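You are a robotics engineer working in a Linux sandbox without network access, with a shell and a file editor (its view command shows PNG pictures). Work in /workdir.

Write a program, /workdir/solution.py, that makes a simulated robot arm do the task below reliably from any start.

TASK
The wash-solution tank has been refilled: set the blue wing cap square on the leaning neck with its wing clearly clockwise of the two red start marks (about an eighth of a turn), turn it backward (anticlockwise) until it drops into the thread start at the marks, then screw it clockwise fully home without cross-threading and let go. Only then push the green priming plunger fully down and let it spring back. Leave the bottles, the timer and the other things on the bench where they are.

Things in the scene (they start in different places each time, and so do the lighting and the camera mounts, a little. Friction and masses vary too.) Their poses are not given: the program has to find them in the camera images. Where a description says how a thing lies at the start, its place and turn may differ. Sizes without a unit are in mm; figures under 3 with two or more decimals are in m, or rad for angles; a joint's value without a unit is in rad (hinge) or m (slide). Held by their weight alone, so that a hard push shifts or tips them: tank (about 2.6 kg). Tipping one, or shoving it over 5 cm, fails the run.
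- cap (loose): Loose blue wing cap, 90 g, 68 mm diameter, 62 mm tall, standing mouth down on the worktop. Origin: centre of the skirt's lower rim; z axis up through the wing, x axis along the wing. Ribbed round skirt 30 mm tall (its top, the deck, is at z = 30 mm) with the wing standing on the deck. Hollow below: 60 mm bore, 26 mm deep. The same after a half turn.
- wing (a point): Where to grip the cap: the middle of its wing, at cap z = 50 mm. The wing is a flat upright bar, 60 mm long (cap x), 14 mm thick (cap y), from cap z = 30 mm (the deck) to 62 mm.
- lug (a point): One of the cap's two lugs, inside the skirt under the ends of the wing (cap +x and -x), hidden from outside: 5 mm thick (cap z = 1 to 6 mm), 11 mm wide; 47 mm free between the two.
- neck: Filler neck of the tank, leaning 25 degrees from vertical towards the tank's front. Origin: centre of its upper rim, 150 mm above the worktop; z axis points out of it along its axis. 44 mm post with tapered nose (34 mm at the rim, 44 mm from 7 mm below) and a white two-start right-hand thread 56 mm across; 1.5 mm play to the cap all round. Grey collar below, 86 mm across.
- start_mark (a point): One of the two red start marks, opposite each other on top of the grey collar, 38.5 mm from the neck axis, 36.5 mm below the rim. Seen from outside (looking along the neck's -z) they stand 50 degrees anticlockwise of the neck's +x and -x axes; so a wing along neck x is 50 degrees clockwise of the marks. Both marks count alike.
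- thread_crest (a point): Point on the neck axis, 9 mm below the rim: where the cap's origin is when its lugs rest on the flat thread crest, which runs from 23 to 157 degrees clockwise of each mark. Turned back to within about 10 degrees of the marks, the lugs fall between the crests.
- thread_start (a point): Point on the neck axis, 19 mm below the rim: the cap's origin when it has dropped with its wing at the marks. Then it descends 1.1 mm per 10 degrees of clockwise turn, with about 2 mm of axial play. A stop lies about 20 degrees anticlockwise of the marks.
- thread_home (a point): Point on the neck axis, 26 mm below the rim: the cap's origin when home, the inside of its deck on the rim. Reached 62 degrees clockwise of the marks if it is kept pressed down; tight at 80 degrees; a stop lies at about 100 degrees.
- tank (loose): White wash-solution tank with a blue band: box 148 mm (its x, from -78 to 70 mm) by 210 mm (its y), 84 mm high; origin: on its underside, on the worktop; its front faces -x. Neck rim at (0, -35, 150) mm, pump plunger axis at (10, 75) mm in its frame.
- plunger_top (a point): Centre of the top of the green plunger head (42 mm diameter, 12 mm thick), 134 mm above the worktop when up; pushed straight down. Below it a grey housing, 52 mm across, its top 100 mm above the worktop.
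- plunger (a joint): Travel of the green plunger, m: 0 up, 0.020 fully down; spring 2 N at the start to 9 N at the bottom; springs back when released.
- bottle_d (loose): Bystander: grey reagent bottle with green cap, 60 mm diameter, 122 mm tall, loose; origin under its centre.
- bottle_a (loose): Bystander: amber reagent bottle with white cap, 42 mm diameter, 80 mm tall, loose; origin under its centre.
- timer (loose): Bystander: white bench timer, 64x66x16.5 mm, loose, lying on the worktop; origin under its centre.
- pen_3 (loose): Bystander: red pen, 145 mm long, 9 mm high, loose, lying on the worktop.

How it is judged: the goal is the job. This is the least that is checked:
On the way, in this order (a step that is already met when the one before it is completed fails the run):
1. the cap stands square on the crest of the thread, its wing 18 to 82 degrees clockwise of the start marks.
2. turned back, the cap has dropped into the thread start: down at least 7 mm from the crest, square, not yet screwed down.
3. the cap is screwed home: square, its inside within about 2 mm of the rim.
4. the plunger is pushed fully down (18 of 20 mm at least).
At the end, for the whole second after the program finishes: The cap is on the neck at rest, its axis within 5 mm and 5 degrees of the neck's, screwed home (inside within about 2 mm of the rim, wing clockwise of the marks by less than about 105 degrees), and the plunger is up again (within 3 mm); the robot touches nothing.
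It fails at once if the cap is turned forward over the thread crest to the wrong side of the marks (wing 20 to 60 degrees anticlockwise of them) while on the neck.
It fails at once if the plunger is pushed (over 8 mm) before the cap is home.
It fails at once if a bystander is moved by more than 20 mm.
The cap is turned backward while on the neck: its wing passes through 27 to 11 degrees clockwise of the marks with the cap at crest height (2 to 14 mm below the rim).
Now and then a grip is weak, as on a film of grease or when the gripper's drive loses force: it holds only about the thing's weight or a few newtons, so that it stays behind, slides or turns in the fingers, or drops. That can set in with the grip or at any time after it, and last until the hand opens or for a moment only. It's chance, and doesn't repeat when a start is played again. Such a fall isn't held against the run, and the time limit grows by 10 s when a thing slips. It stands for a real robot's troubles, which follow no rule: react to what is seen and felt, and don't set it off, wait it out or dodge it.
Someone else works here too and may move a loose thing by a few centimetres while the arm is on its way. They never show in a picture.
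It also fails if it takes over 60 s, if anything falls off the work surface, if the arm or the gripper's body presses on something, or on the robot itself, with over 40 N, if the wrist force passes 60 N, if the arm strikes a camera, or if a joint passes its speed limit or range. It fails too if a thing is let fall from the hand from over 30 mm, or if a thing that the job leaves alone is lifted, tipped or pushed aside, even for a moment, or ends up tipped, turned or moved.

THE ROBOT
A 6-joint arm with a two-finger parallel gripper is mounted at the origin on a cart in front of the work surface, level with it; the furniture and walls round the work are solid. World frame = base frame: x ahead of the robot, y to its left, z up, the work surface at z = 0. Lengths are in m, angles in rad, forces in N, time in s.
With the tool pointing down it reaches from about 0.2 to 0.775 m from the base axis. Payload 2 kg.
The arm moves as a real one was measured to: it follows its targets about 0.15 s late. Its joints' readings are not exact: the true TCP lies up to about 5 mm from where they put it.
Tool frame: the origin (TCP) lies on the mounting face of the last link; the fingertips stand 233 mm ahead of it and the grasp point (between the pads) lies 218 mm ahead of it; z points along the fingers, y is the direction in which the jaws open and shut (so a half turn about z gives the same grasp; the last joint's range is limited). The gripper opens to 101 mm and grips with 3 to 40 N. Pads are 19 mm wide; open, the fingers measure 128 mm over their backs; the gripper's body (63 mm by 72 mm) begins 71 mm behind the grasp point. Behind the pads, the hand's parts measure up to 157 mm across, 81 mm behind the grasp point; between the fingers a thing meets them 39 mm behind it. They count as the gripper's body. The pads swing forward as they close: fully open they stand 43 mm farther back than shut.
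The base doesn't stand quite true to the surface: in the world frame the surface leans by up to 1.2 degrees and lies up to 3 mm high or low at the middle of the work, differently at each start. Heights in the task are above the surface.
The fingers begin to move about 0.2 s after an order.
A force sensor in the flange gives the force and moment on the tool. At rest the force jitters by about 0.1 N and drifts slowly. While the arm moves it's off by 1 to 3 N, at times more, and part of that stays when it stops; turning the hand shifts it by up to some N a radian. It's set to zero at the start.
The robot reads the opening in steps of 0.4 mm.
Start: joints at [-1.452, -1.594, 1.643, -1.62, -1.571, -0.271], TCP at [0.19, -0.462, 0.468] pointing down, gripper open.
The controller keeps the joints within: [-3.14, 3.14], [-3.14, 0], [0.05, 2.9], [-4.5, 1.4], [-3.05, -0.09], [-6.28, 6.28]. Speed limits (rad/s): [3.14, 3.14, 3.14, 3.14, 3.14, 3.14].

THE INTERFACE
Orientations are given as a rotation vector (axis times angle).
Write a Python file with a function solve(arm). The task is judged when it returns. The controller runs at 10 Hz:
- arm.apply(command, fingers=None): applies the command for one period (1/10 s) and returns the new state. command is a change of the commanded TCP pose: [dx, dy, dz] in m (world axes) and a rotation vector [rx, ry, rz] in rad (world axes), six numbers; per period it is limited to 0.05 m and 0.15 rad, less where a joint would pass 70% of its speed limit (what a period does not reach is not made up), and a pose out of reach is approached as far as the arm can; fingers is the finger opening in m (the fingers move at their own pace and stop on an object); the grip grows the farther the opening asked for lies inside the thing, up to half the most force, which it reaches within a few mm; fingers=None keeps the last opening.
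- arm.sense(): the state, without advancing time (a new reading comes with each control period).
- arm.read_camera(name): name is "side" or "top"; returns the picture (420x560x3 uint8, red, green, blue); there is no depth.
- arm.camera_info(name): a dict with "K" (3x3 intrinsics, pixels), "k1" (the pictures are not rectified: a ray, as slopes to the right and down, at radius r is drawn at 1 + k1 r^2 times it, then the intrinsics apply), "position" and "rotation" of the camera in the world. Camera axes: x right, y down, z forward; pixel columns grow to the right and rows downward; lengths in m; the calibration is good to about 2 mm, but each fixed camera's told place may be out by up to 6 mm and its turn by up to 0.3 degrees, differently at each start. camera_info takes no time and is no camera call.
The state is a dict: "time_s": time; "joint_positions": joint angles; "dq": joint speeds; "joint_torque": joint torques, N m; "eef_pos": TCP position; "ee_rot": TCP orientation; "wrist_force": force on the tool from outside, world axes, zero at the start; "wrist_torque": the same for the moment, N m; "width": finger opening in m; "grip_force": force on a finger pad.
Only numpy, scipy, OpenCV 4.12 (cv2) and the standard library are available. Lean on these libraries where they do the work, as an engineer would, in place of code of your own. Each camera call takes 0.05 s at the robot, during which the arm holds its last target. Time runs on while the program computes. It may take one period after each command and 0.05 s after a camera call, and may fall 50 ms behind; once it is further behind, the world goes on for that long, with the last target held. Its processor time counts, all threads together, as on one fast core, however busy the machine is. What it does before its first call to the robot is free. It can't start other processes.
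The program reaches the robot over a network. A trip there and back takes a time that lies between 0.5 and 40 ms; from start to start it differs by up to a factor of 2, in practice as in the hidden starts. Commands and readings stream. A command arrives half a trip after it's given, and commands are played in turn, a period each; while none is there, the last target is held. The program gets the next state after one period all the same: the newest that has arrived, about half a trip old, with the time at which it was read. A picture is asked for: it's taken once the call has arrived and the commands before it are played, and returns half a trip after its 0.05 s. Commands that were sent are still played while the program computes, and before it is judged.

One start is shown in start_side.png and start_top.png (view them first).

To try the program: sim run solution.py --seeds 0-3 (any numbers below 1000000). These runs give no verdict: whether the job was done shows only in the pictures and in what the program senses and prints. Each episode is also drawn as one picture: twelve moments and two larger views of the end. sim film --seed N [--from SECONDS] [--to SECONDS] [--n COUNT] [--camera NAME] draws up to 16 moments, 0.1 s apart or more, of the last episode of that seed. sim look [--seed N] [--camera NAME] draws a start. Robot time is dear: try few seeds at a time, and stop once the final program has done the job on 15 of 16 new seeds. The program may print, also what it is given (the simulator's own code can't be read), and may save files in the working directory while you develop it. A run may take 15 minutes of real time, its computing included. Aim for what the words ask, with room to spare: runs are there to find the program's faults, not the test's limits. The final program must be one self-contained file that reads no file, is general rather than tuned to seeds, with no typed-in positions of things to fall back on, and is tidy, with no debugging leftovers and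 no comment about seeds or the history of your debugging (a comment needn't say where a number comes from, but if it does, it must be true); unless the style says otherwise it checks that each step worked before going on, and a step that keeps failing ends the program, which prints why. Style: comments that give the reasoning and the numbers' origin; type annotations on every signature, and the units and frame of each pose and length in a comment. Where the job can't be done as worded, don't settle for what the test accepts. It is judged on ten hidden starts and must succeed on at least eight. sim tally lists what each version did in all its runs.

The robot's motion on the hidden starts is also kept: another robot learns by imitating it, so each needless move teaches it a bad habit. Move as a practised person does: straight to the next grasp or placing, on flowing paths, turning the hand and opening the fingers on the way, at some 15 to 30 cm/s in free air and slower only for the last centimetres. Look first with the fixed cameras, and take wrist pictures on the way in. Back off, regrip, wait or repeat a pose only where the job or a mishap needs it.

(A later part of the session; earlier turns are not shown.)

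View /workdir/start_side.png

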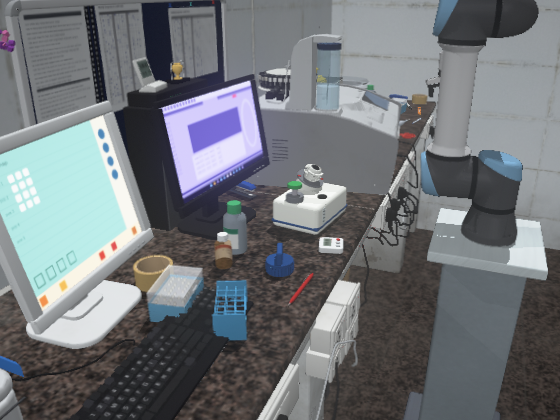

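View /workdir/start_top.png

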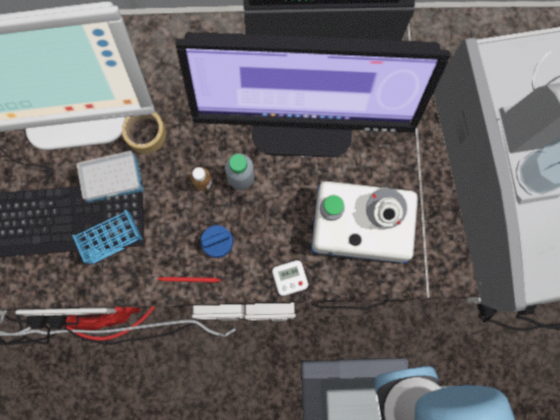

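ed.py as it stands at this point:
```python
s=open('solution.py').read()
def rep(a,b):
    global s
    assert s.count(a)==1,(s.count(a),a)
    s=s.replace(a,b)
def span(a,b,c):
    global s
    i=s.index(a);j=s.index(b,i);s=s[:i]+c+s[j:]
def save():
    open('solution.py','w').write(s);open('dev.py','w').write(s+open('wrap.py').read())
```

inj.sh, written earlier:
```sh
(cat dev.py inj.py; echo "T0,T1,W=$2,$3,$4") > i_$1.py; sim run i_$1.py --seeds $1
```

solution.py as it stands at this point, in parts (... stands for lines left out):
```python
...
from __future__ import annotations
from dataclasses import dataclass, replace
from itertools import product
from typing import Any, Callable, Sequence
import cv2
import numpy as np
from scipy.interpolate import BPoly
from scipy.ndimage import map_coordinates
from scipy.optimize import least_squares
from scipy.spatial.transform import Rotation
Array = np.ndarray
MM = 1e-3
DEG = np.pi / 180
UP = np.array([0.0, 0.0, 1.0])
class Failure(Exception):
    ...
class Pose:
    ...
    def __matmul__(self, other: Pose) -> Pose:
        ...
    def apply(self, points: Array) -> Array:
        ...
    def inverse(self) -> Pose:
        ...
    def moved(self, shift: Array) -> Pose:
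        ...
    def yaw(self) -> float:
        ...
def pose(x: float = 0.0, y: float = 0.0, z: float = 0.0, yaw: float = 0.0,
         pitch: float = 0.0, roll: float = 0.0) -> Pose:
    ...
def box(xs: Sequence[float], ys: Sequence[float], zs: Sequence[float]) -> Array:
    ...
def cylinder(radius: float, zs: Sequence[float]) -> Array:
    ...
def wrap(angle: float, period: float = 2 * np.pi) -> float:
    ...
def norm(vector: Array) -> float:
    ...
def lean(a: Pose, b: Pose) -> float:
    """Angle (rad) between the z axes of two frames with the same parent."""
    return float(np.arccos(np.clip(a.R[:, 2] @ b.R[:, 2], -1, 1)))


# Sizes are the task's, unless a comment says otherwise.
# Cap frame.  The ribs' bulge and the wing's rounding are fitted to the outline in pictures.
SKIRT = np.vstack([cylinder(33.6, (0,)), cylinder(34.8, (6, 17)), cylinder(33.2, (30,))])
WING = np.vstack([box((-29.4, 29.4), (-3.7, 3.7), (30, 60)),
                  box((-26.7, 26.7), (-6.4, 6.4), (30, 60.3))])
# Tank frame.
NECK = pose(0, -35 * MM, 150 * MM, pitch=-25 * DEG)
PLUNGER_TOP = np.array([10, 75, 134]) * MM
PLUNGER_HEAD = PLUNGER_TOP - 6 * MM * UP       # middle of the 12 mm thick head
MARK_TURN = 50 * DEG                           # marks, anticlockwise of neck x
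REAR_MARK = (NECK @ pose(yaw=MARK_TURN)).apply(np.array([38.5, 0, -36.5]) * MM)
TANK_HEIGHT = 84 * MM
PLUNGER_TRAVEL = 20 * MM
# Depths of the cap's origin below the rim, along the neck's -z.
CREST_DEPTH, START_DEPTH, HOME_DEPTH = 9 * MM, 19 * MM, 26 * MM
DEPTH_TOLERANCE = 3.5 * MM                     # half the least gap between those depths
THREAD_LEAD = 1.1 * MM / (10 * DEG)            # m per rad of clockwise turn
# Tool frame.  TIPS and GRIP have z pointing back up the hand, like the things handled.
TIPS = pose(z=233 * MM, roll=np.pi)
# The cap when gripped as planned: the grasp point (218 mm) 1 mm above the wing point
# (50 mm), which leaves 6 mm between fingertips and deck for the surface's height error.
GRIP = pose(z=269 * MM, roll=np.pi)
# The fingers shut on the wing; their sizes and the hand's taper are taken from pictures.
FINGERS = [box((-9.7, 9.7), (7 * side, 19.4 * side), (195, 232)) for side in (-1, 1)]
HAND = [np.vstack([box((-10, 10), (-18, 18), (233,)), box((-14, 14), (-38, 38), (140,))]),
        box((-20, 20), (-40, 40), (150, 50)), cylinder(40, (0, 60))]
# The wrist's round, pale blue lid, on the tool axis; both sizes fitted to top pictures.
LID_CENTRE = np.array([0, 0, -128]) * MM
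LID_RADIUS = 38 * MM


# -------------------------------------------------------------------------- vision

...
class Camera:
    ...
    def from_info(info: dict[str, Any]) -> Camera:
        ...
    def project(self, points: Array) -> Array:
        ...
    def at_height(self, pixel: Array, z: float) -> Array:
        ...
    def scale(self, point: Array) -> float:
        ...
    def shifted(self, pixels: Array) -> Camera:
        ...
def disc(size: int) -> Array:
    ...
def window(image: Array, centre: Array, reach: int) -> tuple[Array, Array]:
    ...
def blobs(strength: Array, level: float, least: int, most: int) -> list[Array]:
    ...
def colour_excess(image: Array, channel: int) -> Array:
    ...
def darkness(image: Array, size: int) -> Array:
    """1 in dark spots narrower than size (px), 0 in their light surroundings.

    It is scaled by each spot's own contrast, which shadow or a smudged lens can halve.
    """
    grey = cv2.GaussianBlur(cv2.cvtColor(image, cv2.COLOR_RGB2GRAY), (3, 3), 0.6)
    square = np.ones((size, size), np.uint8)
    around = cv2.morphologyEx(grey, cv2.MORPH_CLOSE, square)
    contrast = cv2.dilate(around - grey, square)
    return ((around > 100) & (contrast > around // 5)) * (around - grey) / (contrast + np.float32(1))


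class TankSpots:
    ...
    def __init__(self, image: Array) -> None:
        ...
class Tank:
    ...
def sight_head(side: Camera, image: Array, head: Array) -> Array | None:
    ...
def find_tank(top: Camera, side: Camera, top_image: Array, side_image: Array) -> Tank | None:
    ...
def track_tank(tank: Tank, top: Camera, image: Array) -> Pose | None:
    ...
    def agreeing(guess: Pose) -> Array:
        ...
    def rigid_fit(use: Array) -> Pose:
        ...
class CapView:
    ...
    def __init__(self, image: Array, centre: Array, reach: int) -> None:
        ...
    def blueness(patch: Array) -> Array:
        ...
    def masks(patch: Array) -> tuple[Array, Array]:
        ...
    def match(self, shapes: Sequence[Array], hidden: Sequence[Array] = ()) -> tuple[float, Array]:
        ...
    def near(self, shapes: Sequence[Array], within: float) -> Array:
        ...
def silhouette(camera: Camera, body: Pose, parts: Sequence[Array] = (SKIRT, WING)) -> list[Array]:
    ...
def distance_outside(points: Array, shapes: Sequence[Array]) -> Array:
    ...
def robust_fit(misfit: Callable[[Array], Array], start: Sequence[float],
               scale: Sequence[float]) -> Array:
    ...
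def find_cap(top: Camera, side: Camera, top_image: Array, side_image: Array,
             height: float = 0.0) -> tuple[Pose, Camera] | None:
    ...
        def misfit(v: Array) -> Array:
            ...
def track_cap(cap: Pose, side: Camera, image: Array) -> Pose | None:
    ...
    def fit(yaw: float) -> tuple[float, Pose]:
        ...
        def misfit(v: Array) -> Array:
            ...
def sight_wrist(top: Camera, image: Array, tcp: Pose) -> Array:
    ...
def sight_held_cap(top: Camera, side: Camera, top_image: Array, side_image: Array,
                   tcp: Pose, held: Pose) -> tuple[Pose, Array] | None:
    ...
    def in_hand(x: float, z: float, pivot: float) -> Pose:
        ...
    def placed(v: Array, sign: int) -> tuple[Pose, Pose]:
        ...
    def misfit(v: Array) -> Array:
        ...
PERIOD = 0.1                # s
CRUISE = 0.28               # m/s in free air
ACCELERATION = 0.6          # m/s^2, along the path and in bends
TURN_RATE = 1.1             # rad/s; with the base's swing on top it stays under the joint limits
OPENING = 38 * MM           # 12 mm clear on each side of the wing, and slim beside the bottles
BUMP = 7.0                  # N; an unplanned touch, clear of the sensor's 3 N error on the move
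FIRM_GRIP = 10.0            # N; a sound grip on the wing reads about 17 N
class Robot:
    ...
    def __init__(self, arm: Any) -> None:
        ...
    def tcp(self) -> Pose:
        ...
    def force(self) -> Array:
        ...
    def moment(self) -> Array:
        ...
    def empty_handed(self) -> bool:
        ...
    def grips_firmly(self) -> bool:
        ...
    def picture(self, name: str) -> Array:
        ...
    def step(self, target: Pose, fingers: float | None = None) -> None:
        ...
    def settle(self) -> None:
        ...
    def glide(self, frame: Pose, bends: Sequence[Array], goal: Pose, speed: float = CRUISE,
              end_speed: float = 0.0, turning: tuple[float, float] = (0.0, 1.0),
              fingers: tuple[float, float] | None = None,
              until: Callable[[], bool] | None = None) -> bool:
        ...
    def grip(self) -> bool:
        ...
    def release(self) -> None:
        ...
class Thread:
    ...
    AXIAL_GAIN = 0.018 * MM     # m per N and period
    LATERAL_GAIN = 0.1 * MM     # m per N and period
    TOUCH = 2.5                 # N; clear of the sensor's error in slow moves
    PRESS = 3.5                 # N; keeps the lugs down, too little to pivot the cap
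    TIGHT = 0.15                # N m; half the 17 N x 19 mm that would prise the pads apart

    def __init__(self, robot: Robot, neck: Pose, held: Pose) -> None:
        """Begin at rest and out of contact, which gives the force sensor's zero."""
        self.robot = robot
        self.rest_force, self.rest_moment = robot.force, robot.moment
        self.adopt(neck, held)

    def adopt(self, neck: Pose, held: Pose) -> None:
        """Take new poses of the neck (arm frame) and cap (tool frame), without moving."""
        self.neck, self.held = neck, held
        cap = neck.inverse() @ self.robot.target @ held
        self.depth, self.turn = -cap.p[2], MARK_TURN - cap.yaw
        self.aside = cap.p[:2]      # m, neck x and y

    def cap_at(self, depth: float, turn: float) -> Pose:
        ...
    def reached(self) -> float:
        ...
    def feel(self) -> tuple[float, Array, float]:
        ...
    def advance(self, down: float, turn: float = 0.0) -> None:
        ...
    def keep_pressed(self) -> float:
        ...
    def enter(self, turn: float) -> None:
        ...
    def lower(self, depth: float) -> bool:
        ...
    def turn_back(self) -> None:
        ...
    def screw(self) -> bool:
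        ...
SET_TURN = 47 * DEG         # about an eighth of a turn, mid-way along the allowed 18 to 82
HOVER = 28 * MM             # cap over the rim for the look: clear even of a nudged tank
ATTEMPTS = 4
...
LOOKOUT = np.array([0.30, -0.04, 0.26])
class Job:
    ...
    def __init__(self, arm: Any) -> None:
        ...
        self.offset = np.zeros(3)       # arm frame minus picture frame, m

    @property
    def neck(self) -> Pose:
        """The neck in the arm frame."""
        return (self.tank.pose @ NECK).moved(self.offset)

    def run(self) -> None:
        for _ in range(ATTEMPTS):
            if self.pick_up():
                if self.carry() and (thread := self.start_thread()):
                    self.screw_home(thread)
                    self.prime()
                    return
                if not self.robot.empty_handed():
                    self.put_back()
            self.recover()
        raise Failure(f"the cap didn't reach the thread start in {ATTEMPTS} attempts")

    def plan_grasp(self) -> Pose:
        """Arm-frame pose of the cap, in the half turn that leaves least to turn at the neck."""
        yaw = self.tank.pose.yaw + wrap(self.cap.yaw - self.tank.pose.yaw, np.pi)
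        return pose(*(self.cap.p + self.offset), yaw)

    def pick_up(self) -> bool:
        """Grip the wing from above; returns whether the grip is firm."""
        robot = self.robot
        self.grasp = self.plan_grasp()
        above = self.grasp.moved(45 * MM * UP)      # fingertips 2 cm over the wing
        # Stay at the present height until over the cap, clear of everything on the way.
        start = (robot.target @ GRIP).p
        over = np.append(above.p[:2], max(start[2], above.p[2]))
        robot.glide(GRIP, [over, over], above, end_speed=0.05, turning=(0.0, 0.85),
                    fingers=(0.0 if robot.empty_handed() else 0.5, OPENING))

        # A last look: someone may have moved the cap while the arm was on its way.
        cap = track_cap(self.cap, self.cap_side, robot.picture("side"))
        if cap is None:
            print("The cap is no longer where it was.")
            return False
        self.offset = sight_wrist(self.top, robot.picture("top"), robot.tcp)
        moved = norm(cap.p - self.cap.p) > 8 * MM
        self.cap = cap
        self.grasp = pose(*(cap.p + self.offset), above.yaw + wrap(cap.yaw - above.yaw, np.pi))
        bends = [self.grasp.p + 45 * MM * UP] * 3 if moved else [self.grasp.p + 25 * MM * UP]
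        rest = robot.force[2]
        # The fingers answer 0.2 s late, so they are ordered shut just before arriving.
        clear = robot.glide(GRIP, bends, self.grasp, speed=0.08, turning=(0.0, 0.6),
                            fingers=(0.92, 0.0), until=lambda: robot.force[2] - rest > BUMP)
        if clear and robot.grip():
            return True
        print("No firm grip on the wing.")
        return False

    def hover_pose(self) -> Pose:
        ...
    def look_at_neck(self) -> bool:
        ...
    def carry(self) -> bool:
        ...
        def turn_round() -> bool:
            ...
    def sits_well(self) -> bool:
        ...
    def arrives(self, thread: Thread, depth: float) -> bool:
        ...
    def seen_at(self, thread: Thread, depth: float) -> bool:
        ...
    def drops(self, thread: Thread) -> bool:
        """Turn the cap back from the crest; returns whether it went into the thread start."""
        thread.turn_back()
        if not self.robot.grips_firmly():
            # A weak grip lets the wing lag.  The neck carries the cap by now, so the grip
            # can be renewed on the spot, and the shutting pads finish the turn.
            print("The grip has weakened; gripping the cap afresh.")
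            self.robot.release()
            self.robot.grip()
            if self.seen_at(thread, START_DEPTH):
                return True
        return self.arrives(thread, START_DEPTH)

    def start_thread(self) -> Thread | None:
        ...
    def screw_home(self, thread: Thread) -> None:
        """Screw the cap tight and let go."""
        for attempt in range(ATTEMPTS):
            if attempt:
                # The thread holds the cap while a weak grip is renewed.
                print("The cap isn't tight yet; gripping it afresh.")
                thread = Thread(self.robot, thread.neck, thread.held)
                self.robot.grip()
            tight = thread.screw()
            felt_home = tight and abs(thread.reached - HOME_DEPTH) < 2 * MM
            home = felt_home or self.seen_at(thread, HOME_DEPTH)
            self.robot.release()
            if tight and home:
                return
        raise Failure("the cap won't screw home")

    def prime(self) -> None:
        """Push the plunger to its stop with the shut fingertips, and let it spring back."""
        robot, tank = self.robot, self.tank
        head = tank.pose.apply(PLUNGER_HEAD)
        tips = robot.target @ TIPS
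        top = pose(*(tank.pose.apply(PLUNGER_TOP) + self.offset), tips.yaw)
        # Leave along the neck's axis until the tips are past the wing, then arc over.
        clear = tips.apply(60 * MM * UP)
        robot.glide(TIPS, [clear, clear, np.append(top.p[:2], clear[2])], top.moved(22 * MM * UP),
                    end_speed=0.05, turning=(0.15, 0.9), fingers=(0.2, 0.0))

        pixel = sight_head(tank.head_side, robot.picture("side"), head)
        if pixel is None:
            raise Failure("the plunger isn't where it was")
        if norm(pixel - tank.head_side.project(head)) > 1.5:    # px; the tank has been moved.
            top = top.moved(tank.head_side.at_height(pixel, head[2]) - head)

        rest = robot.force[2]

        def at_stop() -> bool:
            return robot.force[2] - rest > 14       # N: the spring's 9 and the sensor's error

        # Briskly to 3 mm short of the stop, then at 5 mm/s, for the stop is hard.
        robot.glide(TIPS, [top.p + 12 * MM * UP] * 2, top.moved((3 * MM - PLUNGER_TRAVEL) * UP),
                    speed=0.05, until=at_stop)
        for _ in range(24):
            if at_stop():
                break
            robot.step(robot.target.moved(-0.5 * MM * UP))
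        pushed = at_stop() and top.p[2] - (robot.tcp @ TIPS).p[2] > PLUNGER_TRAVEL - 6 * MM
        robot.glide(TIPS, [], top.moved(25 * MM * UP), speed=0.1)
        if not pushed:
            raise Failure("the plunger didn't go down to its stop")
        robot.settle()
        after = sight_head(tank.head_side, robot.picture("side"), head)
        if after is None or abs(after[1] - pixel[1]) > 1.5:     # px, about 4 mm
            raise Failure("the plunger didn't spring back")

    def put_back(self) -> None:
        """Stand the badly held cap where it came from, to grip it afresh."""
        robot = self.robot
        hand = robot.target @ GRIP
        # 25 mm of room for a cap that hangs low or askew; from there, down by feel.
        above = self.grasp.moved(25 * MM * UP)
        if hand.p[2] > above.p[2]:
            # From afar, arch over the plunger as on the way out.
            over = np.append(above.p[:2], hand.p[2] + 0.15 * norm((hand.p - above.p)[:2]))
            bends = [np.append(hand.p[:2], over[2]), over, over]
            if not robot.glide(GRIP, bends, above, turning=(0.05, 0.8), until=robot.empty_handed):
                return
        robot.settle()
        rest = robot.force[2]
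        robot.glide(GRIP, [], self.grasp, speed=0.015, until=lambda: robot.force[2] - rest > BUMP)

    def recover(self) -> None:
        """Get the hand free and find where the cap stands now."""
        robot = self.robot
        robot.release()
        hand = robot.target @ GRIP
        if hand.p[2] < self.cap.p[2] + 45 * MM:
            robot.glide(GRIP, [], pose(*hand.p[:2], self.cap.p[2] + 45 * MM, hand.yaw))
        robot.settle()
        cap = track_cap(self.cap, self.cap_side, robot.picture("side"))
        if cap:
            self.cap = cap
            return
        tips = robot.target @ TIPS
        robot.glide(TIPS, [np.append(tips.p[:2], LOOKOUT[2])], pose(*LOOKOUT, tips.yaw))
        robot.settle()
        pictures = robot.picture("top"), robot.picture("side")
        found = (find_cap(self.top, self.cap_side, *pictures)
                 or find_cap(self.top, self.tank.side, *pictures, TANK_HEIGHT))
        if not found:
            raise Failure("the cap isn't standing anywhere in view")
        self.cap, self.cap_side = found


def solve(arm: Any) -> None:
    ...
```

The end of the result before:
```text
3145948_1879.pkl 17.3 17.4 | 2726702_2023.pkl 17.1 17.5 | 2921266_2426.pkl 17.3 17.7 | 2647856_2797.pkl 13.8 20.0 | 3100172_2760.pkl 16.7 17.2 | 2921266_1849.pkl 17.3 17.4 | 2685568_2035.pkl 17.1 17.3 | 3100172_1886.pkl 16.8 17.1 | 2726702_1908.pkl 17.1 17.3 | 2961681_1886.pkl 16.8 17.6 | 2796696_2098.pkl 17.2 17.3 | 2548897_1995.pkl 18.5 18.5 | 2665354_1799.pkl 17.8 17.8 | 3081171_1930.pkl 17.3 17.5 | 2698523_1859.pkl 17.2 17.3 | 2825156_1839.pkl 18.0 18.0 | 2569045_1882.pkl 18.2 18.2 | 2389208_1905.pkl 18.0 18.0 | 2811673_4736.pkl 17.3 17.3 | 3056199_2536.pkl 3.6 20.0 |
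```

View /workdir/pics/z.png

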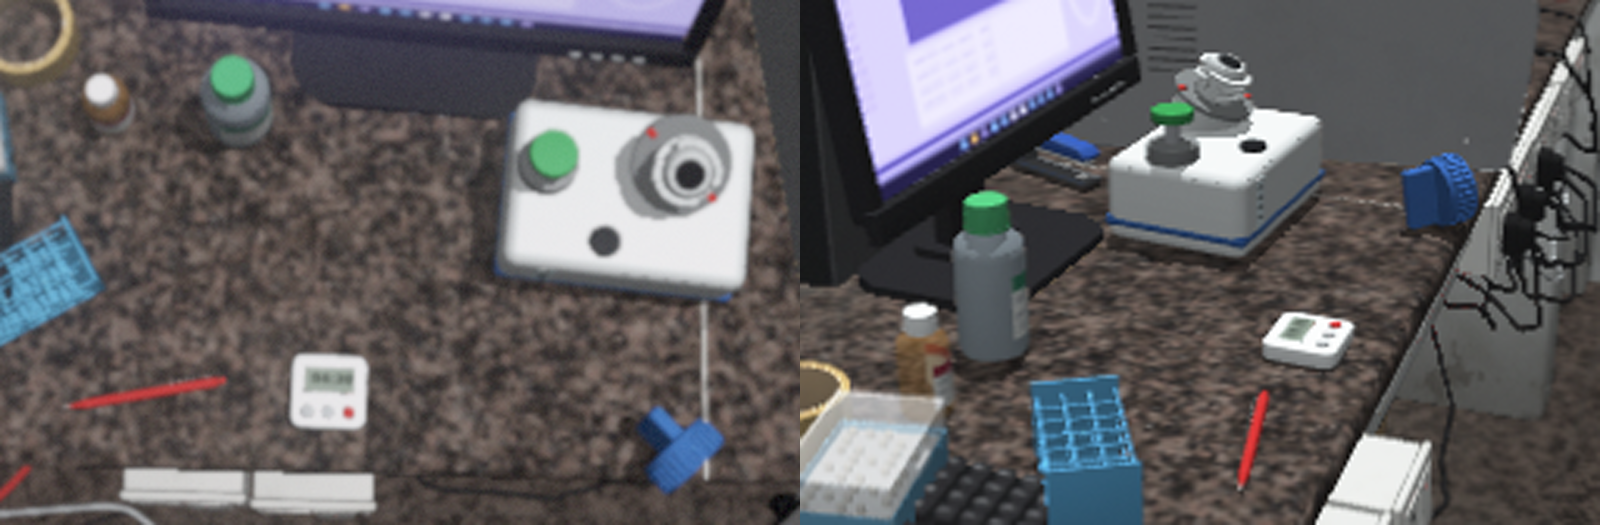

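```bash
cd /workdir; python3 - <<'E'
from ed import *
span("    def run(self)","    def plan_grasp",'''    def run(self) -> None:
        holding = False
        for attempt in range(ATTEMPTS):
            if attempt and not holding:
                self.look_again()
            if not (holding or self.pick_up()):
                continue
            if self.carry() and (thread := self.start_thread()):
                self.screw_home(thread)
                self.prime()
                return
            holding = not self.robot.empty_handed() and self.put_back()
        self.robot.release()
        raise Failure(f"the cap didn't reach the thread start in {ATTEMPTS} attempts")

''')
span("    def put_back","        hand = robot.target @ GRIP\n        # 25 mm",'''    def put_back(self) -> bool:
        """Stand the badly held cap where it came from; returns whether it is gripped anew.

        If the grip merely lost force, the wing is still between the pads and is gripped
        again on the spot.  Otherwise the cap has shifted and must be looked at first.
        """
        robot = self.robot
        lost_force = not robot.grips_firmly() and self.sits_well()
''')
rep("until=robot.empty_handed):\n                return\n","until=robot.empty_handed):\n                return False\n")
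rep('''rest > BUMP)

    def recover(self)''','''rest > BUMP)
        if not lost_force:
            return False
        robot.release()
        return robot.grip()

    def look_again(self)''')
rep('''        """Turn the cap back from the crest; returns whether it went into the thread start."""
''','''        """Turn the cap back from the crest; returns whether it went into the thread start."""
        print(f"On the crest: {thread}.")
''')
rep('''        """Screw the cap tight and let go."""
''','''        """Screw the cap tight and let go."""
        print(f"In the thread start: {thread}.")
''')
rep('''            if tight and home:
''','''            if tight and home:
                print(f"Tight: {thread}.")
''')
rep('''    def adopt(''','''    def __str__(self) -> str:
        return f"{self.reached / MM:.1f} mm deep, {round(self.turn / DEG)} degrees past the marks"

    def adopt(''')
rep('''        pushed = at_stop() and top.p[2] - (robot.tcp @ TIPS).p[2] > PLUNGER_TRAVEL - 6 * MM
''','''        # The bench's lean leaves the head's height uncertain by some 3 mm.
        stroke = top.p[2] - (robot.tcp @ TIPS).p[2]
        pushed = at_stop() and stroke > PLUNGER_TRAVEL - 5 * MM
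''')
rep('''its stop")
''','''its stop")
        print(f"Plunger at its stop after about {stroke / MM:.0f} mm.")
''')
rep('''    return ((around > 100) & (contrast > around // 5)) * (around - grey) / (contrast + np.float32(1))''','''    distinct = (around > 100) & (contrast > around // 5)
    return distinct * (around - grey) / (contrast + np.float32(1))''')
save()
E
sh inj.sh 23 0.3 60 0.0137 | grep -v drawn; awk 'length>100' solution.py; python3 -m pyflakes solution.py; sed -n '/- motion/,$p' solution.py
```

```text
seed 23: ran (25.12 s, 0.18 s of it while the program computed)
  peaks (forces smoothed over 0.04 s; joint_speed as a share of its limit): {'wrist_N': 21.13, 'joint_speed': 0.36}; upsets: ['cap was moved 27 mm at 3.2 s']
  printed:
    The grip on the cap gave way.
    look 12.8 True held [ -0.7 271.3] piv 0.2 off [-2.3  5.8  1.3] cap [-1.9 -4.4 24.8] [0.2 0. ] dtank 0.0
    lower True 8.8 [-0.  0.]; On the crest: 8.8 mm deep, 47 degrees past the marks.
    lower True 19.0 [-0.1  0. ]; In the thread start: 19.0 mm deep, 0 degrees past the marks.
    screw True 83.2 deg 25.9 [-0.3 -0.1]
    Tight: 26.1 mm deep, 83 degrees past the marks.
    Plunger at its stop after about 21 mm.
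    The cap is screwed home and the pump is primed.
    data/r_2649159_2381.pkl
1 run
# -------------------------------------------------------------------------- motion

PERIOD = 0.1                # s
CRUISE = 0.28               # m/s in free air
ACCELERATION = 0.6          # m/s^2, along the path and in bends
TURN_RATE = 1.1             # rad/s; with the base's swing on top it stays under the joint limits
OPENING = 38 * MM           # 12 mm clear on each side of the wing, and slim beside the bottles
BUMP = 7.0                  # N; an unplanned touch, clear of the sensor's 3 N error on the move
FIRM_GRIP = 10.0            # N; a sound grip on the wing reads about 17 N


class Robot:
    """The arm, commanded in absolute poses.  All poses and points are in the arm frame."""

    def __init__(self, arm: Any) -> None:
        self.arm = arm
        self.state = arm.sense()
        self.target = self.tcp      # the commanded TCP pose
        self.speed = 0.0            # m/s with which the last glide ended

    @property
    def tcp(self) -> Pose:
        return Pose(np.array(self.state["eef_pos"]),
                    Rotation.from_rotvec(self.state["ee_rot"]).as_matrix())

    @property
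    def force(self) -> Array:
        return np.array(self.state["wrist_force"])

    @property
    def moment(self) -> Array:
        return np.array(self.state["wrist_torque"])

    def empty_handed(self) -> bool:
        """Whether the fingers have shut well past the wing's 14 mm."""
        return self.state["width"] < 9 * MM

    def grips_firmly(self) -> bool:
        """Whether the pads lie flat on the 14 mm wing with their proper force."""
        return 11 * MM < self.state["width"] < 16 * MM and self.state["grip_force"] > FIRM_GRIP

    def picture(self, name: str) -> Array:
        image = self.arm.read_camera(name)
        self.state = self.arm.sense()
        return image

    def step(self, target: Pose, fingers: float | None = None) -> None:
        """Command a TCP pose, and perhaps a finger opening (m), for one period."""
        turn = Rotation.from_matrix(target.R @ self.target.R.T).as_rotvec()
        self.state = self.arm.apply(np.r_[target.p - self.target.p, turn], fingers)
        self.target, self.speed = target, 0.0

    def settle(self) -> None:
        """In free air, let the arm catch up with its target."""
        for _ in range(8):
            if norm(self.tcp.p - self.target.p) < 0.5 * MM:
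                return
            self.step(self.target)
        self.target = self.tcp      # The controller has cut a command short.

    def glide(self, frame: Pose, bends: Sequence[Array], goal: Pose, speed: float = CRUISE,
              end_speed: float = 0.0, turning: tuple[float, float] = (0.0, 1.0),
              fingers: tuple[float, float] | None = None,
              until: Callable[[], bool] | None = None) -> bool:
        """Move a frame fixed in the tool to a goal, along the Bezier curve that bends (m) shape.

        Speeds are in m/s.  turning is the share of the way over which the hand turns, and
        fingers is a share of the way with the opening (m) to order there.
        Returns False if until() cut the move short.
        """
        start = self.target @ frame
        curve = BPoly(np.array([start.p, *bends, goal.p])[:, None], [0, 1])
        knots = np.linspace(0, 1, 200)
        chords = np.diff(curve(knots), axis=0)
        lengths = np.linalg.norm(chords, axis=1) + 1e-7
        covered = np.r_[0, np.cumsum(lengths)]
        share = covered / covered[-1]
        turn = Rotation.from_matrix(goal.R @ start.R.T).as_rotvec()
        turned = np.sin(np.interp(share, turning, (0, np.pi / 2))) ** 2

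        # The fastest pace within the limits on speed, turning, cornering and acceleration.
        curvature = np.linalg.norm(np.gradient(chords / lengths[:, None], axis=0), axis=1) / lengths
        limit = np.minimum(np.sqrt(ACCELERATION / (curvature + 1e-9)),
                           TURN_RATE * lengths / (norm(turn) * np.diff(turned) + 1e-12))
        limit = np.r_[self.speed, np.minimum(limit[1:], speed), end_speed]
        pace = np.sqrt((limit ** 2 + 2 * ACCELERATION * abs(covered[:, None] - covered)).min(1))
        times = np.r_[0, np.cumsum(2 * lengths / (pace[1:] + pace[:-1]))]

        for time in np.linspace(0, times[-1], int(times[-1] / PERIOD) + 2)[1:]:
            spin = Rotation.from_rotvec(turn * np.interp(time, times, turned)).as_matrix()
            here = Pose(curve(np.interp(time, times, knots)), spin @ start.R)
            due = fingers is not None and np.interp(time, times, share) >= fingers[0]
            self.step(here @ frame.inverse(), fingers[1] if due else None)
            if until is not None and until():
                return False
        self.speed = end_speed
        return True

    def grip(self) -> bool:
        """Shut the fingers on the wing; returns whether they hold it firmly."""
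        rest = self.force
        for _ in range(14):         # 0.2 s of delay, 0.4 s of travel, then the force builds up.
            # The pads swing forward as they shut: give way should they reach the deck.
            back = -self.target.R[:, 2]
            pressed = (self.force - rest) @ back > BUMP
            self.step(self.target.moved(back * MM * pressed), 0.0)
            if self.grips_firmly() or self.empty_handed():
                break
        return self.grips_firmly()

    def release(self) -> None:
        """Open the fingers and wait until each pad is 3 mm clear of the wing."""
        clear = min(max(self.state["width"], 14 * MM) + 6 * MM, OPENING - 2 * MM)
        for _ in range(15):
            self.step(self.target, OPENING)
            if self.state["width"] > clear:
                return
        raise Failure("the fingers don't open")


class Thread:
    """Guides the held cap along the neck by feel.

    depth is that of the cap's origin below the rim (m); turn is the wing's angle
    clockwise of the start marks (rad).  The arm measures about 20 N/mm along the axis
    and 3 N/mm across it, and answers 1.5 periods late, so the gains below take up about
    a third of a force error per period.
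    """

    AXIAL_GAIN = 0.018 * MM     # m per N and period
    LATERAL_GAIN = 0.1 * MM     # m per N and period
    TOUCH = 2.5                 # N; clear of the sensor's error in slow moves
    PRESS = 3.5                 # N; keeps the lugs down, too little to pivot the cap
    TIGHT = 0.15                # N m; half the 17 N x 19 mm that would prise the pads apart

    def __init__(self, robot: Robot, neck: Pose, held: Pose) -> None:
        """Begin at rest and out of contact, which gives the force sensor's zero."""
        self.robot = robot
        self.rest_force, self.rest_moment = robot.force, robot.moment
        self.adopt(neck, held)

    def __str__(self) -> str:
        return f"{self.reached / MM:.1f} mm deep, {round(self.turn / DEG)} degrees past the marks"

    def adopt(self, neck: Pose, held: Pose) -> None:
        """Take new poses of the neck (arm frame) and cap (tool frame), without moving."""
        self.neck, self.held = neck, held
        cap = neck.inverse() @ self.robot.target @ held
        self.depth, self.turn = -cap.p[2], MARK_TURN - cap.yaw
        self.aside = cap.p[:2]      # m, neck x and y

    def cap_at(self, depth: float, turn: float) -> Pose:
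        """Arm-frame pose of the cap, square on the neck."""
        return self.neck @ pose(*self.aside, -depth, MARK_TURN - turn)

    @property
    def reached(self) -> float:
        """The depth (m) that the arm has actually reached."""
        return -(self.neck.inverse() @ self.robot.tcp @ self.held).p[2]

    def feel(self) -> tuple[float, Array, float]:
        """The neck's push on the cap (N), its side force (N, neck x, y) and twist (N m)."""
        force = (self.robot.force - self.rest_force) @ self.neck.R
        moment = (self.robot.moment - self.rest_moment) @ self.neck.R
        lever = self.robot.tcp.R @ self.held.p @ self.neck.R
        # Turning the hand shifts the side force's reading by several N.  Its moment over
        # the hand's 0.27 m lever gives it to about 1 N.
        moment -= np.cross(lever, force[2] * UP)
        side = np.array([moment[1], -moment[0]]) / lever[2]
        return force[2], side, moment[2] - np.cross(lever, np.append(side, 0))[2]

    def advance(self, down: float, turn: float = 0.0) -> None:
        """One period: go down (m) and turn clockwise (rad), yielding to side forces over 1 N."""
        side = self.feel()[1]
        excess = np.clip(norm(side) - 1.0, 0, 5)
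        self.aside = self.aside + self.LATERAL_GAIN * excess * side / (norm(side) + 1e-9)
        self.depth += down
        self.turn += turn
        self.robot.step(self.cap_at(self.depth, self.turn) @ self.held.inverse())

    def keep_pressed(self) -> float:
        """The step down (m) that brings the push towards PRESS."""
        return self.AXIAL_GAIN * (self.PRESS - self.feel()[0])

    def enter(self, turn: float) -> None:
        """Bring the cap onto the axis, 3 mm above the rim, and arrive still moving."""
        self.aside, self.depth, self.turn = np.zeros(2), -3 * MM, turn
        self.robot.glide(self.held, [self.cap_at(-16 * MM, turn).p], self.cap_at(self.depth, turn),
                         speed=0.08, end_speed=0.025, turning=(0.0, 0.8),
                         until=lambda: self.feel()[0] > BUMP)
        self.adopt(self.neck, self.held)

    def lower(self, depth: float) -> bool:
        """Lower the cap until it bears on something; returns whether that is at this depth."""
        blocked, pace = 0, 2.5 * MM if self.robot.speed else 0.0      # pace: m per period
        # A cap that slides up between the pads meets the fingertips within 20 mm.
        while self.depth < depth + 20 * MM and blocked < 20 and not self.robot.empty_handed():
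            if self.feel()[0] < self.TOUCH:
                # Up to 25 mm/s, easing to 5 mm/s for the last 2 mm, where the touch may come.
                pace = np.clip(min(pace + 0.6 * MM, 0.4 * (depth - MM - self.depth)),
                               0.5 * MM, 2.5 * MM)
                self.advance(pace)
                continue
            self.depth = min(self.depth, self.reached + 0.2 * MM)   # Drop the command's lead.
            if self.reached > depth - 3 * MM:
                return self.reached < depth + DEPTH_TOLERANCE
            # The lugs centre the cap along the wing only; across it the skirt can catch on
            # the thread.  Slide it up to 3 mm to either side until it goes on.
            across = pose(yaw=MARK_TURN - self.turn).R[:2, 1]
            self.aside = self.aside + across * MM * np.cos((blocked + 0.5) * np.pi / 10)
            blocked, pace = blocked + 1, 0.0
            self.advance(self.keep_pressed())
        return False

    def turn_back(self) -> None:
        """Turn anticlockwise to the marks at 40 degrees/s, the lugs riding on the crest."""
        lowest = self.depth + MM
        while self.turn > 0.1 * DEG:
            self.advance(min(self.keep_pressed(), lowest - self.depth), -min(4 * DEG, self.turn))

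    def screw(self) -> bool:
        """Follow the thread clockwise; returns whether the cap came tight where it should."""
        running = self.feel()[2]
        # Tight comes at 80 degrees and the stop at 100; slow down ahead of the first.
        while self.turn < 92 * DEG and self.robot.grips_firmly():
            twist = self.feel()[2]
            if twist - running > self.TIGHT:
                return self.turn > 68 * DEG
            if self.turn < 68 * DEG:    # Follow the thread's friction and the sensor's drift.
                running += 0.3 * (twist - running)
            turn = np.clip(0.3 * (80 * DEG - self.turn), 1.5 * DEG, 4.5 * DEG)
            # From 62 degrees on, the deck sits on the rim and only the play is taken up.
            lead = THREAD_LEAD * np.clip(62 * DEG - self.turn, 0, turn)
            self.advance(lead + self.keep_pressed(), turn)
        return self.robot.grips_firmly()    # A firm grip has carried it well past tight.


# ------------------------------------------------------------------------- the job

SET_TURN = 47 * DEG         # about an eighth of a turn, mid-way along the allowed 18 to 82
HOVER = 28 * MM             # cap over the rim for the look: clear even of a nudged tank
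ATTEMPTS = 4
# Fingertips over the cart (arm frame), from where the arm hides none of the bench.
LOOKOUT = np.array([0.30, -0.04, 0.26])


class Job:
    """The steps of the job, and what is known of the scene between them."""

    def __init__(self, arm: Any) -> None:
        self.robot = Robot(arm)
        self.top = Camera.from_info(arm.camera_info("top"))
        side = Camera.from_info(arm.camera_info("side"))
        for _ in range(ATTEMPTS):
            pictures = self.robot.picture("top"), self.robot.picture("side")
            tank, cap = find_tank(self.top, side, *pictures), find_cap(self.top, side, *pictures)
            if tank and cap:
                break
        else:
            raise Failure(f"the {'cap' if tank else 'tank'} isn't in the pictures")
        self.tank = tank
        self.cap, self.cap_side = cap   # where it last stood (picture frame); camera for there
        self.grasp = self.cap           # where it was last gripped, arm frame
        self.held = GRIP                # the cap in the tool frame
        self.offset = np.zeros(3)       # arm frame minus picture frame, m

    @property
    def neck(self) -> Pose:
        """The neck in the arm frame."""
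        return (self.tank.pose @ NECK).moved(self.offset)

    def run(self) -> None:
        holding = False
        for attempt in range(ATTEMPTS):
            if attempt and not holding:
                self.look_again()
            if not (holding or self.pick_up()):
                continue
            if self.carry() and (thread := self.start_thread()):
                self.screw_home(thread)
                self.prime()
                return
            holding = not self.robot.empty_handed() and self.put_back()
        self.robot.release()
        raise Failure(f"the cap didn't reach the thread start in {ATTEMPTS} attempts")

    def plan_grasp(self) -> Pose:
        """Arm-frame pose of the cap, in the half turn that leaves least to turn at the neck."""
        yaw = self.tank.pose.yaw + wrap(self.cap.yaw - self.tank.pose.yaw, np.pi)
        return pose(*(self.cap.p + self.offset), yaw)

    def pick_up(self) -> bool:
        """Grip the wing from above; returns whether the grip is firm."""
        robot = self.robot
        self.grasp = self.plan_grasp()
        above = self.grasp.moved(45 * MM * UP)      # fingertips 2 cm over the wing
        # Stay at the present height until over the cap, clear of everything on the way.
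        start = (robot.target @ GRIP).p
        over = np.append(above.p[:2], max(start[2], above.p[2]))
        robot.glide(GRIP, [over, over], above, end_speed=0.05, turning=(0.0, 0.85),
                    fingers=(0.0 if robot.empty_handed() else 0.5, OPENING))

        # A last look: someone may have moved the cap while the arm was on its way.
        cap = track_cap(self.cap, self.cap_side, robot.picture("side"))
        if cap is None:
            print("The cap is no longer where it was.")
            return False
        self.offset = sight_wrist(self.top, robot.picture("top"), robot.tcp)
        moved = norm(cap.p - self.cap.p) > 8 * MM
        self.cap = cap
        self.grasp = pose(*(cap.p + self.offset), above.yaw + wrap(cap.yaw - above.yaw, np.pi))
        bends = [self.grasp.p + 45 * MM * UP] * 3 if moved else [self.grasp.p + 25 * MM * UP]
        rest = robot.force[2]
        # The fingers answer 0.2 s late, so they are ordered shut just before arriving.
        clear = robot.glide(GRIP, bends, self.grasp, speed=0.08, turning=(0.0, 0.6),
                            fingers=(0.92, 0.0), until=lambda: robot.force[2] - rest > BUMP)
        if clear and robot.grip():
            return True
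        print("No firm grip on the wing.")
        return False

    def hover_pose(self) -> Pose:
        """Arm-frame pose of the cap over the neck, turned as it is to be set on."""
        return self.neck @ pose(z=HOVER, yaw=MARK_TURN - SET_TURN)

    def look_at_neck(self) -> bool:
        """Measure the tank and the held cap anew; returns whether the cap was made out."""
        for _ in range(2):
            pictures = self.robot.picture("top"), self.robot.picture("side")
            tracked = track_tank(self.tank, self.top, pictures[0])
            self.tank = replace(self.tank, pose=tracked or self.tank.pose)
            seen = sight_held_cap(self.top, self.tank.side, *pictures, self.robot.tcp, self.held)
            if seen:
                self.held, self.offset = seen
                return True
        return False

    def carry(self) -> bool:
        """Bring the cap over the neck; returns whether it arrived sitting well in the hand."""
        robot = self.robot
        self.held = GRIP
        # Rise first, so that the skirt is over the 134 mm plunger before it nears the tank.
        bends = [np.append(self.grasp.p[:2], z) for z in (0.15, 0.22)]
        bends.append(self.hover_pose().apply(30 * MM * UP))

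        def turn_round() -> bool:
            """With a weakening grip, make for the nearer support: the bench or the neck."""
            cap = (robot.tcp @ self.held).p
            nearer_bench = norm(cap - self.grasp.p) < norm(cap - self.neck.p)
            return robot.empty_handed() or (nearer_bench and not robot.grips_firmly())

        for _ in range(3):
            goal, supposed = self.hover_pose(), self.held
            if not robot.glide(self.held, bends, goal, turning=(0.1, 0.95), until=turn_round):
                print("The grip on the cap gave way.")
                return False
            robot.settle()
            if not (self.look_at_neck() and self.sits_well()):
                break
            # After a large correction (tank moved, cap pivoted) measure again.
            if norm(self.hover_pose().p - goal.p) < 18 * MM and lean(self.held, supposed) < 7 * DEG:
                return True
            bends = []
        print("The cap doesn't sit well in the fingers.")
        return False

    def sits_well(self) -> bool:
        """Whether the pads still cover enough of the wing, squarely enough, to drive the cap."""
        x, _, z = self.held.inverse().apply(TIPS.p)
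        return abs(x) < 20 * MM and z < 50 * MM and lean(self.held, GRIP) < 15 * DEG

    def arrives(self, thread: Thread, depth: float) -> bool:
        """Lower the cap; returns whether it then rests square at this depth (m)."""
        if thread.lower(depth):
            return True
        # It may have arrived all the same and slid in the fingers: the cameras can tell.
        return self.seen_at(thread, depth)

    def seen_at(self, thread: Thread, depth: float) -> bool:
        """Whether the cameras show the held cap square on the neck at this depth (m)."""
        if not self.look_at_neck():
            return False
        square = lean(self.robot.tcp @ self.held, self.neck) < 8 * DEG
        thread.adopt(self.neck, self.held)
        if square:
            # The neck squares the cap better than the cameras can tell (4 degrees, with the
            # wing end-on to the side camera), so leave the hand's lean as it is.
            thread.held = self.robot.target.inverse() @ thread.cap_at(thread.depth, thread.turn)
        return (square and abs(thread.reached - depth) < DEPTH_TOLERANCE
                and norm(thread.aside) < 4 * MM)

    def drops(self, thread: Thread) -> bool:
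        """Turn the cap back from the crest; returns whether it went into the thread start."""
        print(f"On the crest: {thread}.")
        thread.turn_back()
        if not self.robot.grips_firmly():
            # A weak grip lets the wing lag.  The neck carries the cap by now, so the grip
            # can be renewed on the spot, and the shutting pads finish the turn.
            print("The grip has weakened; gripping the cap afresh.")
            self.robot.release()
            self.robot.grip()
            if self.seen_at(thread, START_DEPTH):
                return True
        return self.arrives(thread, START_DEPTH)

    def start_thread(self) -> Thread | None:
        """Set the cap on the crest and turn it back until it drops into the thread start."""
        robot = self.robot
        for _ in range(2):
            thread = Thread(robot, self.neck, self.held)
            thread.enter(SET_TURN)
            if not self.arrives(thread, CREST_DEPTH):
                print("The cap didn't settle on the thread's crest.")
            elif not self.drops(thread):
                print("The cap didn't drop into the thread start.")
            else:
                return thread
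            # Lift it straight off and measure again.
            off = robot.target.moved(self.neck.R[:, 2] * (thread.depth + HOVER))
            robot.glide(pose(), [], off, speed=0.08)
            robot.settle()
            if robot.empty_handed() or not (self.look_at_neck() and self.sits_well()):
                break
        return None

    def screw_home(self, thread: Thread) -> None:
        """Screw the cap tight and let go."""
        print(f"In the thread start: {thread}.")
        for attempt in range(ATTEMPTS):
            if attempt:
                # The thread holds the cap while a weak grip is renewed.
                print("The cap isn't tight yet; gripping it afresh.")
                thread = Thread(self.robot, thread.neck, thread.held)
                self.robot.grip()
            tight = thread.screw()
            felt_home = tight and abs(thread.reached - HOME_DEPTH) < 2 * MM
            home = felt_home or self.seen_at(thread, HOME_DEPTH)
            self.robot.release()
            if tight and home:
                print(f"Tight: {thread}.")
                return
        raise Failure("the cap won't screw home")

    def prime(self) -> None:
        """Push the plunger to its stop with the shut fingertips, and let it spring back."""
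        robot, tank = self.robot, self.tank
        head = tank.pose.apply(PLUNGER_HEAD)
        tips = robot.target @ TIPS
        top = pose(*(tank.pose.apply(PLUNGER_TOP) + self.offset), tips.yaw)
        # Leave along the neck's axis until the tips are past the wing, then arc over.
        clear = tips.apply(60 * MM * UP)
        robot.glide(TIPS, [clear, clear, np.append(top.p[:2], clear[2])], top.moved(22 * MM * UP),
                    end_speed=0.05, turning=(0.15, 0.9), fingers=(0.2, 0.0))

        pixel = sight_head(tank.head_side, robot.picture("side"), head)
        if pixel is None:
            raise Failure("the plunger isn't where it was")
        if norm(pixel - tank.head_side.project(head)) > 1.5:    # px; the tank has been moved.
            top = top.moved(tank.head_side.at_height(pixel, head[2]) - head)

        rest = robot.force[2]

        def at_stop() -> bool:
            return robot.force[2] - rest > 14       # N: the spring's 9 and the sensor's error

        # Briskly to 3 mm short of the stop, then at 5 mm/s, for the stop is hard.
        robot.glide(TIPS, [top.p + 12 * MM * UP] * 2, top.moved((3 * MM - PLUNGER_TRAVEL) * UP),
                    speed=0.05, until=at_stop)
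        for _ in range(24):
            if at_stop():
                break
            robot.step(robot.target.moved(-0.5 * MM * UP))
        # The bench's lean leaves the head's height uncertain by some 3 mm.
        stroke = top.p[2] - (robot.tcp @ TIPS).p[2]
        pushed = at_stop() and stroke > PLUNGER_TRAVEL - 5 * MM
        robot.glide(TIPS, [], top.moved(25 * MM * UP), speed=0.1)
        if not pushed:
            raise Failure("the plunger didn't go down to its stop")
        print(f"Plunger at its stop after about {stroke / MM:.0f} mm.")
        robot.settle()
        after = sight_head(tank.head_side, robot.picture("side"), head)
        if after is None or abs(after[1] - pixel[1]) > 1.5:     # px, about 4 mm
            raise Failure("the plunger didn't spring back")

    def put_back(self) -> bool:
        """Stand the badly held cap where it came from; returns whether it is gripped anew.

        If the grip merely lost force, the wing is still between the pads and is gripped
        again on the spot.  Otherwise the cap has shifted and must be looked at first.
        """
        robot = self.robot
        lost_force = not robot.grips_firmly() and self.sits_well()
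        hand = robot.target @ GRIP
        # 25 mm of room for a cap that hangs low or askew; from there, down by feel.
        above = self.grasp.moved(25 * MM * UP)
        if hand.p[2] > above.p[2]:
            # From afar, arch over the plunger as on the way out.
            over = np.append(above.p[:2], hand.p[2] + 0.15 * norm((hand.p - above.p)[:2]))
            bends = [np.append(hand.p[:2], over[2]), over, over]
            if not robot.glide(GRIP, bends, above, turning=(0.05, 0.8), until=robot.empty_handed):
                return False
        robot.settle()
        rest = robot.force[2]
        robot.glide(GRIP, [], self.grasp, speed=0.015, until=lambda: robot.force[2] - rest > BUMP)
        if not lost_force:
            return False
        robot.release()
        return robot.grip()

    def look_again(self) -> None:
        """Get the hand free and find where the cap stands now."""
        robot = self.robot
        robot.release()
        hand = robot.target @ GRIP
        if hand.p[2] < self.cap.p[2] + 45 * MM:
            robot.glide(GRIP, [], pose(*hand.p[:2], self.cap.p[2] + 45 * MM, hand.yaw))
        robot.settle()
        cap = track_cap(self.cap, self.cap_side, robot.picture("side"))
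        if cap:
            self.cap = cap
            return
        tips = robot.target @ TIPS
        robot.glide(TIPS, [np.append(tips.p[:2], LOOKOUT[2])], pose(*LOOKOUT, tips.yaw))
        robot.settle()
        pictures = robot.picture("top"), robot.picture("side")
        found = (find_cap(self.top, self.cap_side, *pictures)
                 or find_cap(self.top, self.tank.side, *pictures, TANK_HEIGHT))
        if not found:
            raise Failure("the cap isn't standing anywhere in view")
        self.cap, self.cap_side = found


def solve(arm: Any) -> None:
    """Do the job, or print why it had to stop."""
    try:
        Job(arm).run()
        print("The cap is screwed home and the pump is primed.")
    except Failure as failure:
        print(f"Stopped: {failure}.")
```

```bash
cd /workdir; python3 - <<'E'
from ed import *
rep("mid-way along the allowed","near the middle of the allowed")
rep('''The arm measures about 20 N/mm along the axis
    and 3 N/mm across it, and answers 1.5 periods late, so the gains below take up about
    a third of a force error per period.''','''Contact was measured at about 20 N/mm along the
    axis and 3 N/mm across it.  As the arm answers 1.5 periods late, the gains below take
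    up only about a third of a force error per period.''')
rep("keeps the lugs down, too little to pivot the cap","just over TOUCH, to keep the lugs lightly down")
rep("N m; half the 17","N m; about half the 17")
rep("both sizes fitted to top pictures","both sizes estimated from pictures")
rep("rest > 14       # N: the spring's 9 and the sensor's error","rest > 15       # N: the spring's 9, twice the sensor's 3 error")
save()
E
awk 'length>100' solution.py; sim run solution.py --seeds 200-207 | grep -v drawn
```

```text
seed 200: ran (19.95 s)
  peaks (forces smoothed over 0.04 s; joint_speed as a share of its limit): {'wrist_N': 21.61, 'joint_speed': 0.52}
  printed:
    On the crest: 7.8 mm deep, 47 degrees past the marks.
    In the thread start: 18.2 mm deep, 0 degrees past the marks.
    Tight: 25.3 mm deep, 83 degrees past the marks.
    Plunger at its stop after about 19 mm.
    The cap is screwed home and the pump is primed.
seed 201: ran (20.6 s)
  peaks (forces smoothed over 0.04 s; joint_speed as a share of its limit): {'wrist_N': 21.03, 'joint_speed': 0.36}
  printed:
    On the crest: 9.2 mm deep, 47 degrees past the marks.
    In the thread start: 19.1 mm deep, 0 degrees past the marks.
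    Tight: 26.3 mm deep, 83 degrees past the marks.
    Plunger at its stop after about 19 mm.
    The cap is screwed home and the pump is primed.
seed 202: ran (23.03 s, 0.05 s of it while the program computed)
  peaks (forces smoothed over 0.04 s; joint_speed as a share of its limit): {'wrist_N': 22.3, 'joint_speed': 0.57}
  printed:
    On the crest: 9.3 mm deep, 47 degrees past the marks.
    In the thread start: 22.2 mm deep, 0 degrees past the marks.
    Tight: 26.6 mm deep, 83 degrees past the marks.
    Plunger at its stop after about 20 mm.
    The cap is screwed home and the pump is primed.
seed 203: ran (21.03 s)
  peaks (forces smoothed over 0.04 s; joint_speed as a share of its limit): {'wrist_N': 23.28, 'joint_speed': 0.53}; upsets: ['cap was moved 23 mm at 3.8 s']
  printed:
    On the crest: 9.0 mm deep, 47 degrees past the marks.
    In the thread start: 19.5 mm deep, 0 degrees past the marks.
    Tight: 26.4 mm deep, 82 degrees past the marks.
    Plunger at its stop after about 22 mm.
    The cap is screwed home and the pump is primed.
seed 204: ran (19.1 s)
  peaks (forces smoothed over 0.04 s; joint_speed as a share of its limit): {'wrist_N': 22.25, 'joint_speed': 0.41}
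  printed:
    On the crest: 7.9 mm deep, 47 degrees past the marks.
    In the thread start: 18.3 mm deep, 0 degrees past the marks.
    Tight: 25.2 mm deep, 82 degrees past the marks.
    Plunger at its stop after about 18 mm.
    The cap is screwed home and the pump is primed.
seed 205: ran (21.0 s)
  peaks (forces smoothed over 0.04 s; joint_speed as a share of its limit): {'wrist_N': 24.86, 'joint_speed': 0.39}; upsets: ['cap was moved 21 mm at 3.8 s']
  printed:
    On the crest: 8.8 mm deep, 47 degrees past the marks.
    In the thread start: 18.9 mm deep, 0 degrees past the marks.
    Tight: 26.0 mm deep, 85 degrees past the marks.
    Plunger at its stop after about 19 mm.
    The cap is screwed home and the pump is primed.
seed 206: ran (20.35 s)
  peaks (forces smoothed over 0.04 s; joint_speed as a share of its limit): {'wrist_N': 19.98, 'joint_speed': 0.38}; upsets: ['cap was moved 22 mm at 4.0 s']
  printed:
    On the crest: 7.9 mm deep, 47 degrees past the marks.
    In the thread start: 17.9 mm deep, 0 degrees past the marks.
    Tight: 25.2 mm deep, 83 degrees past the marks.
    Plunger at its stop after about 18 mm.
    The cap is screwed home and the pump is primed.
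seed 207: ran (1.87 s)
  peaks (forces smoothed over 0.04 s; joint_speed as a share of its limit): {'wrist_N': 0.03, 'joint_speed': 0.0}
  printed:
    Stopped: the cap isn't in the pictures.
8 run
```

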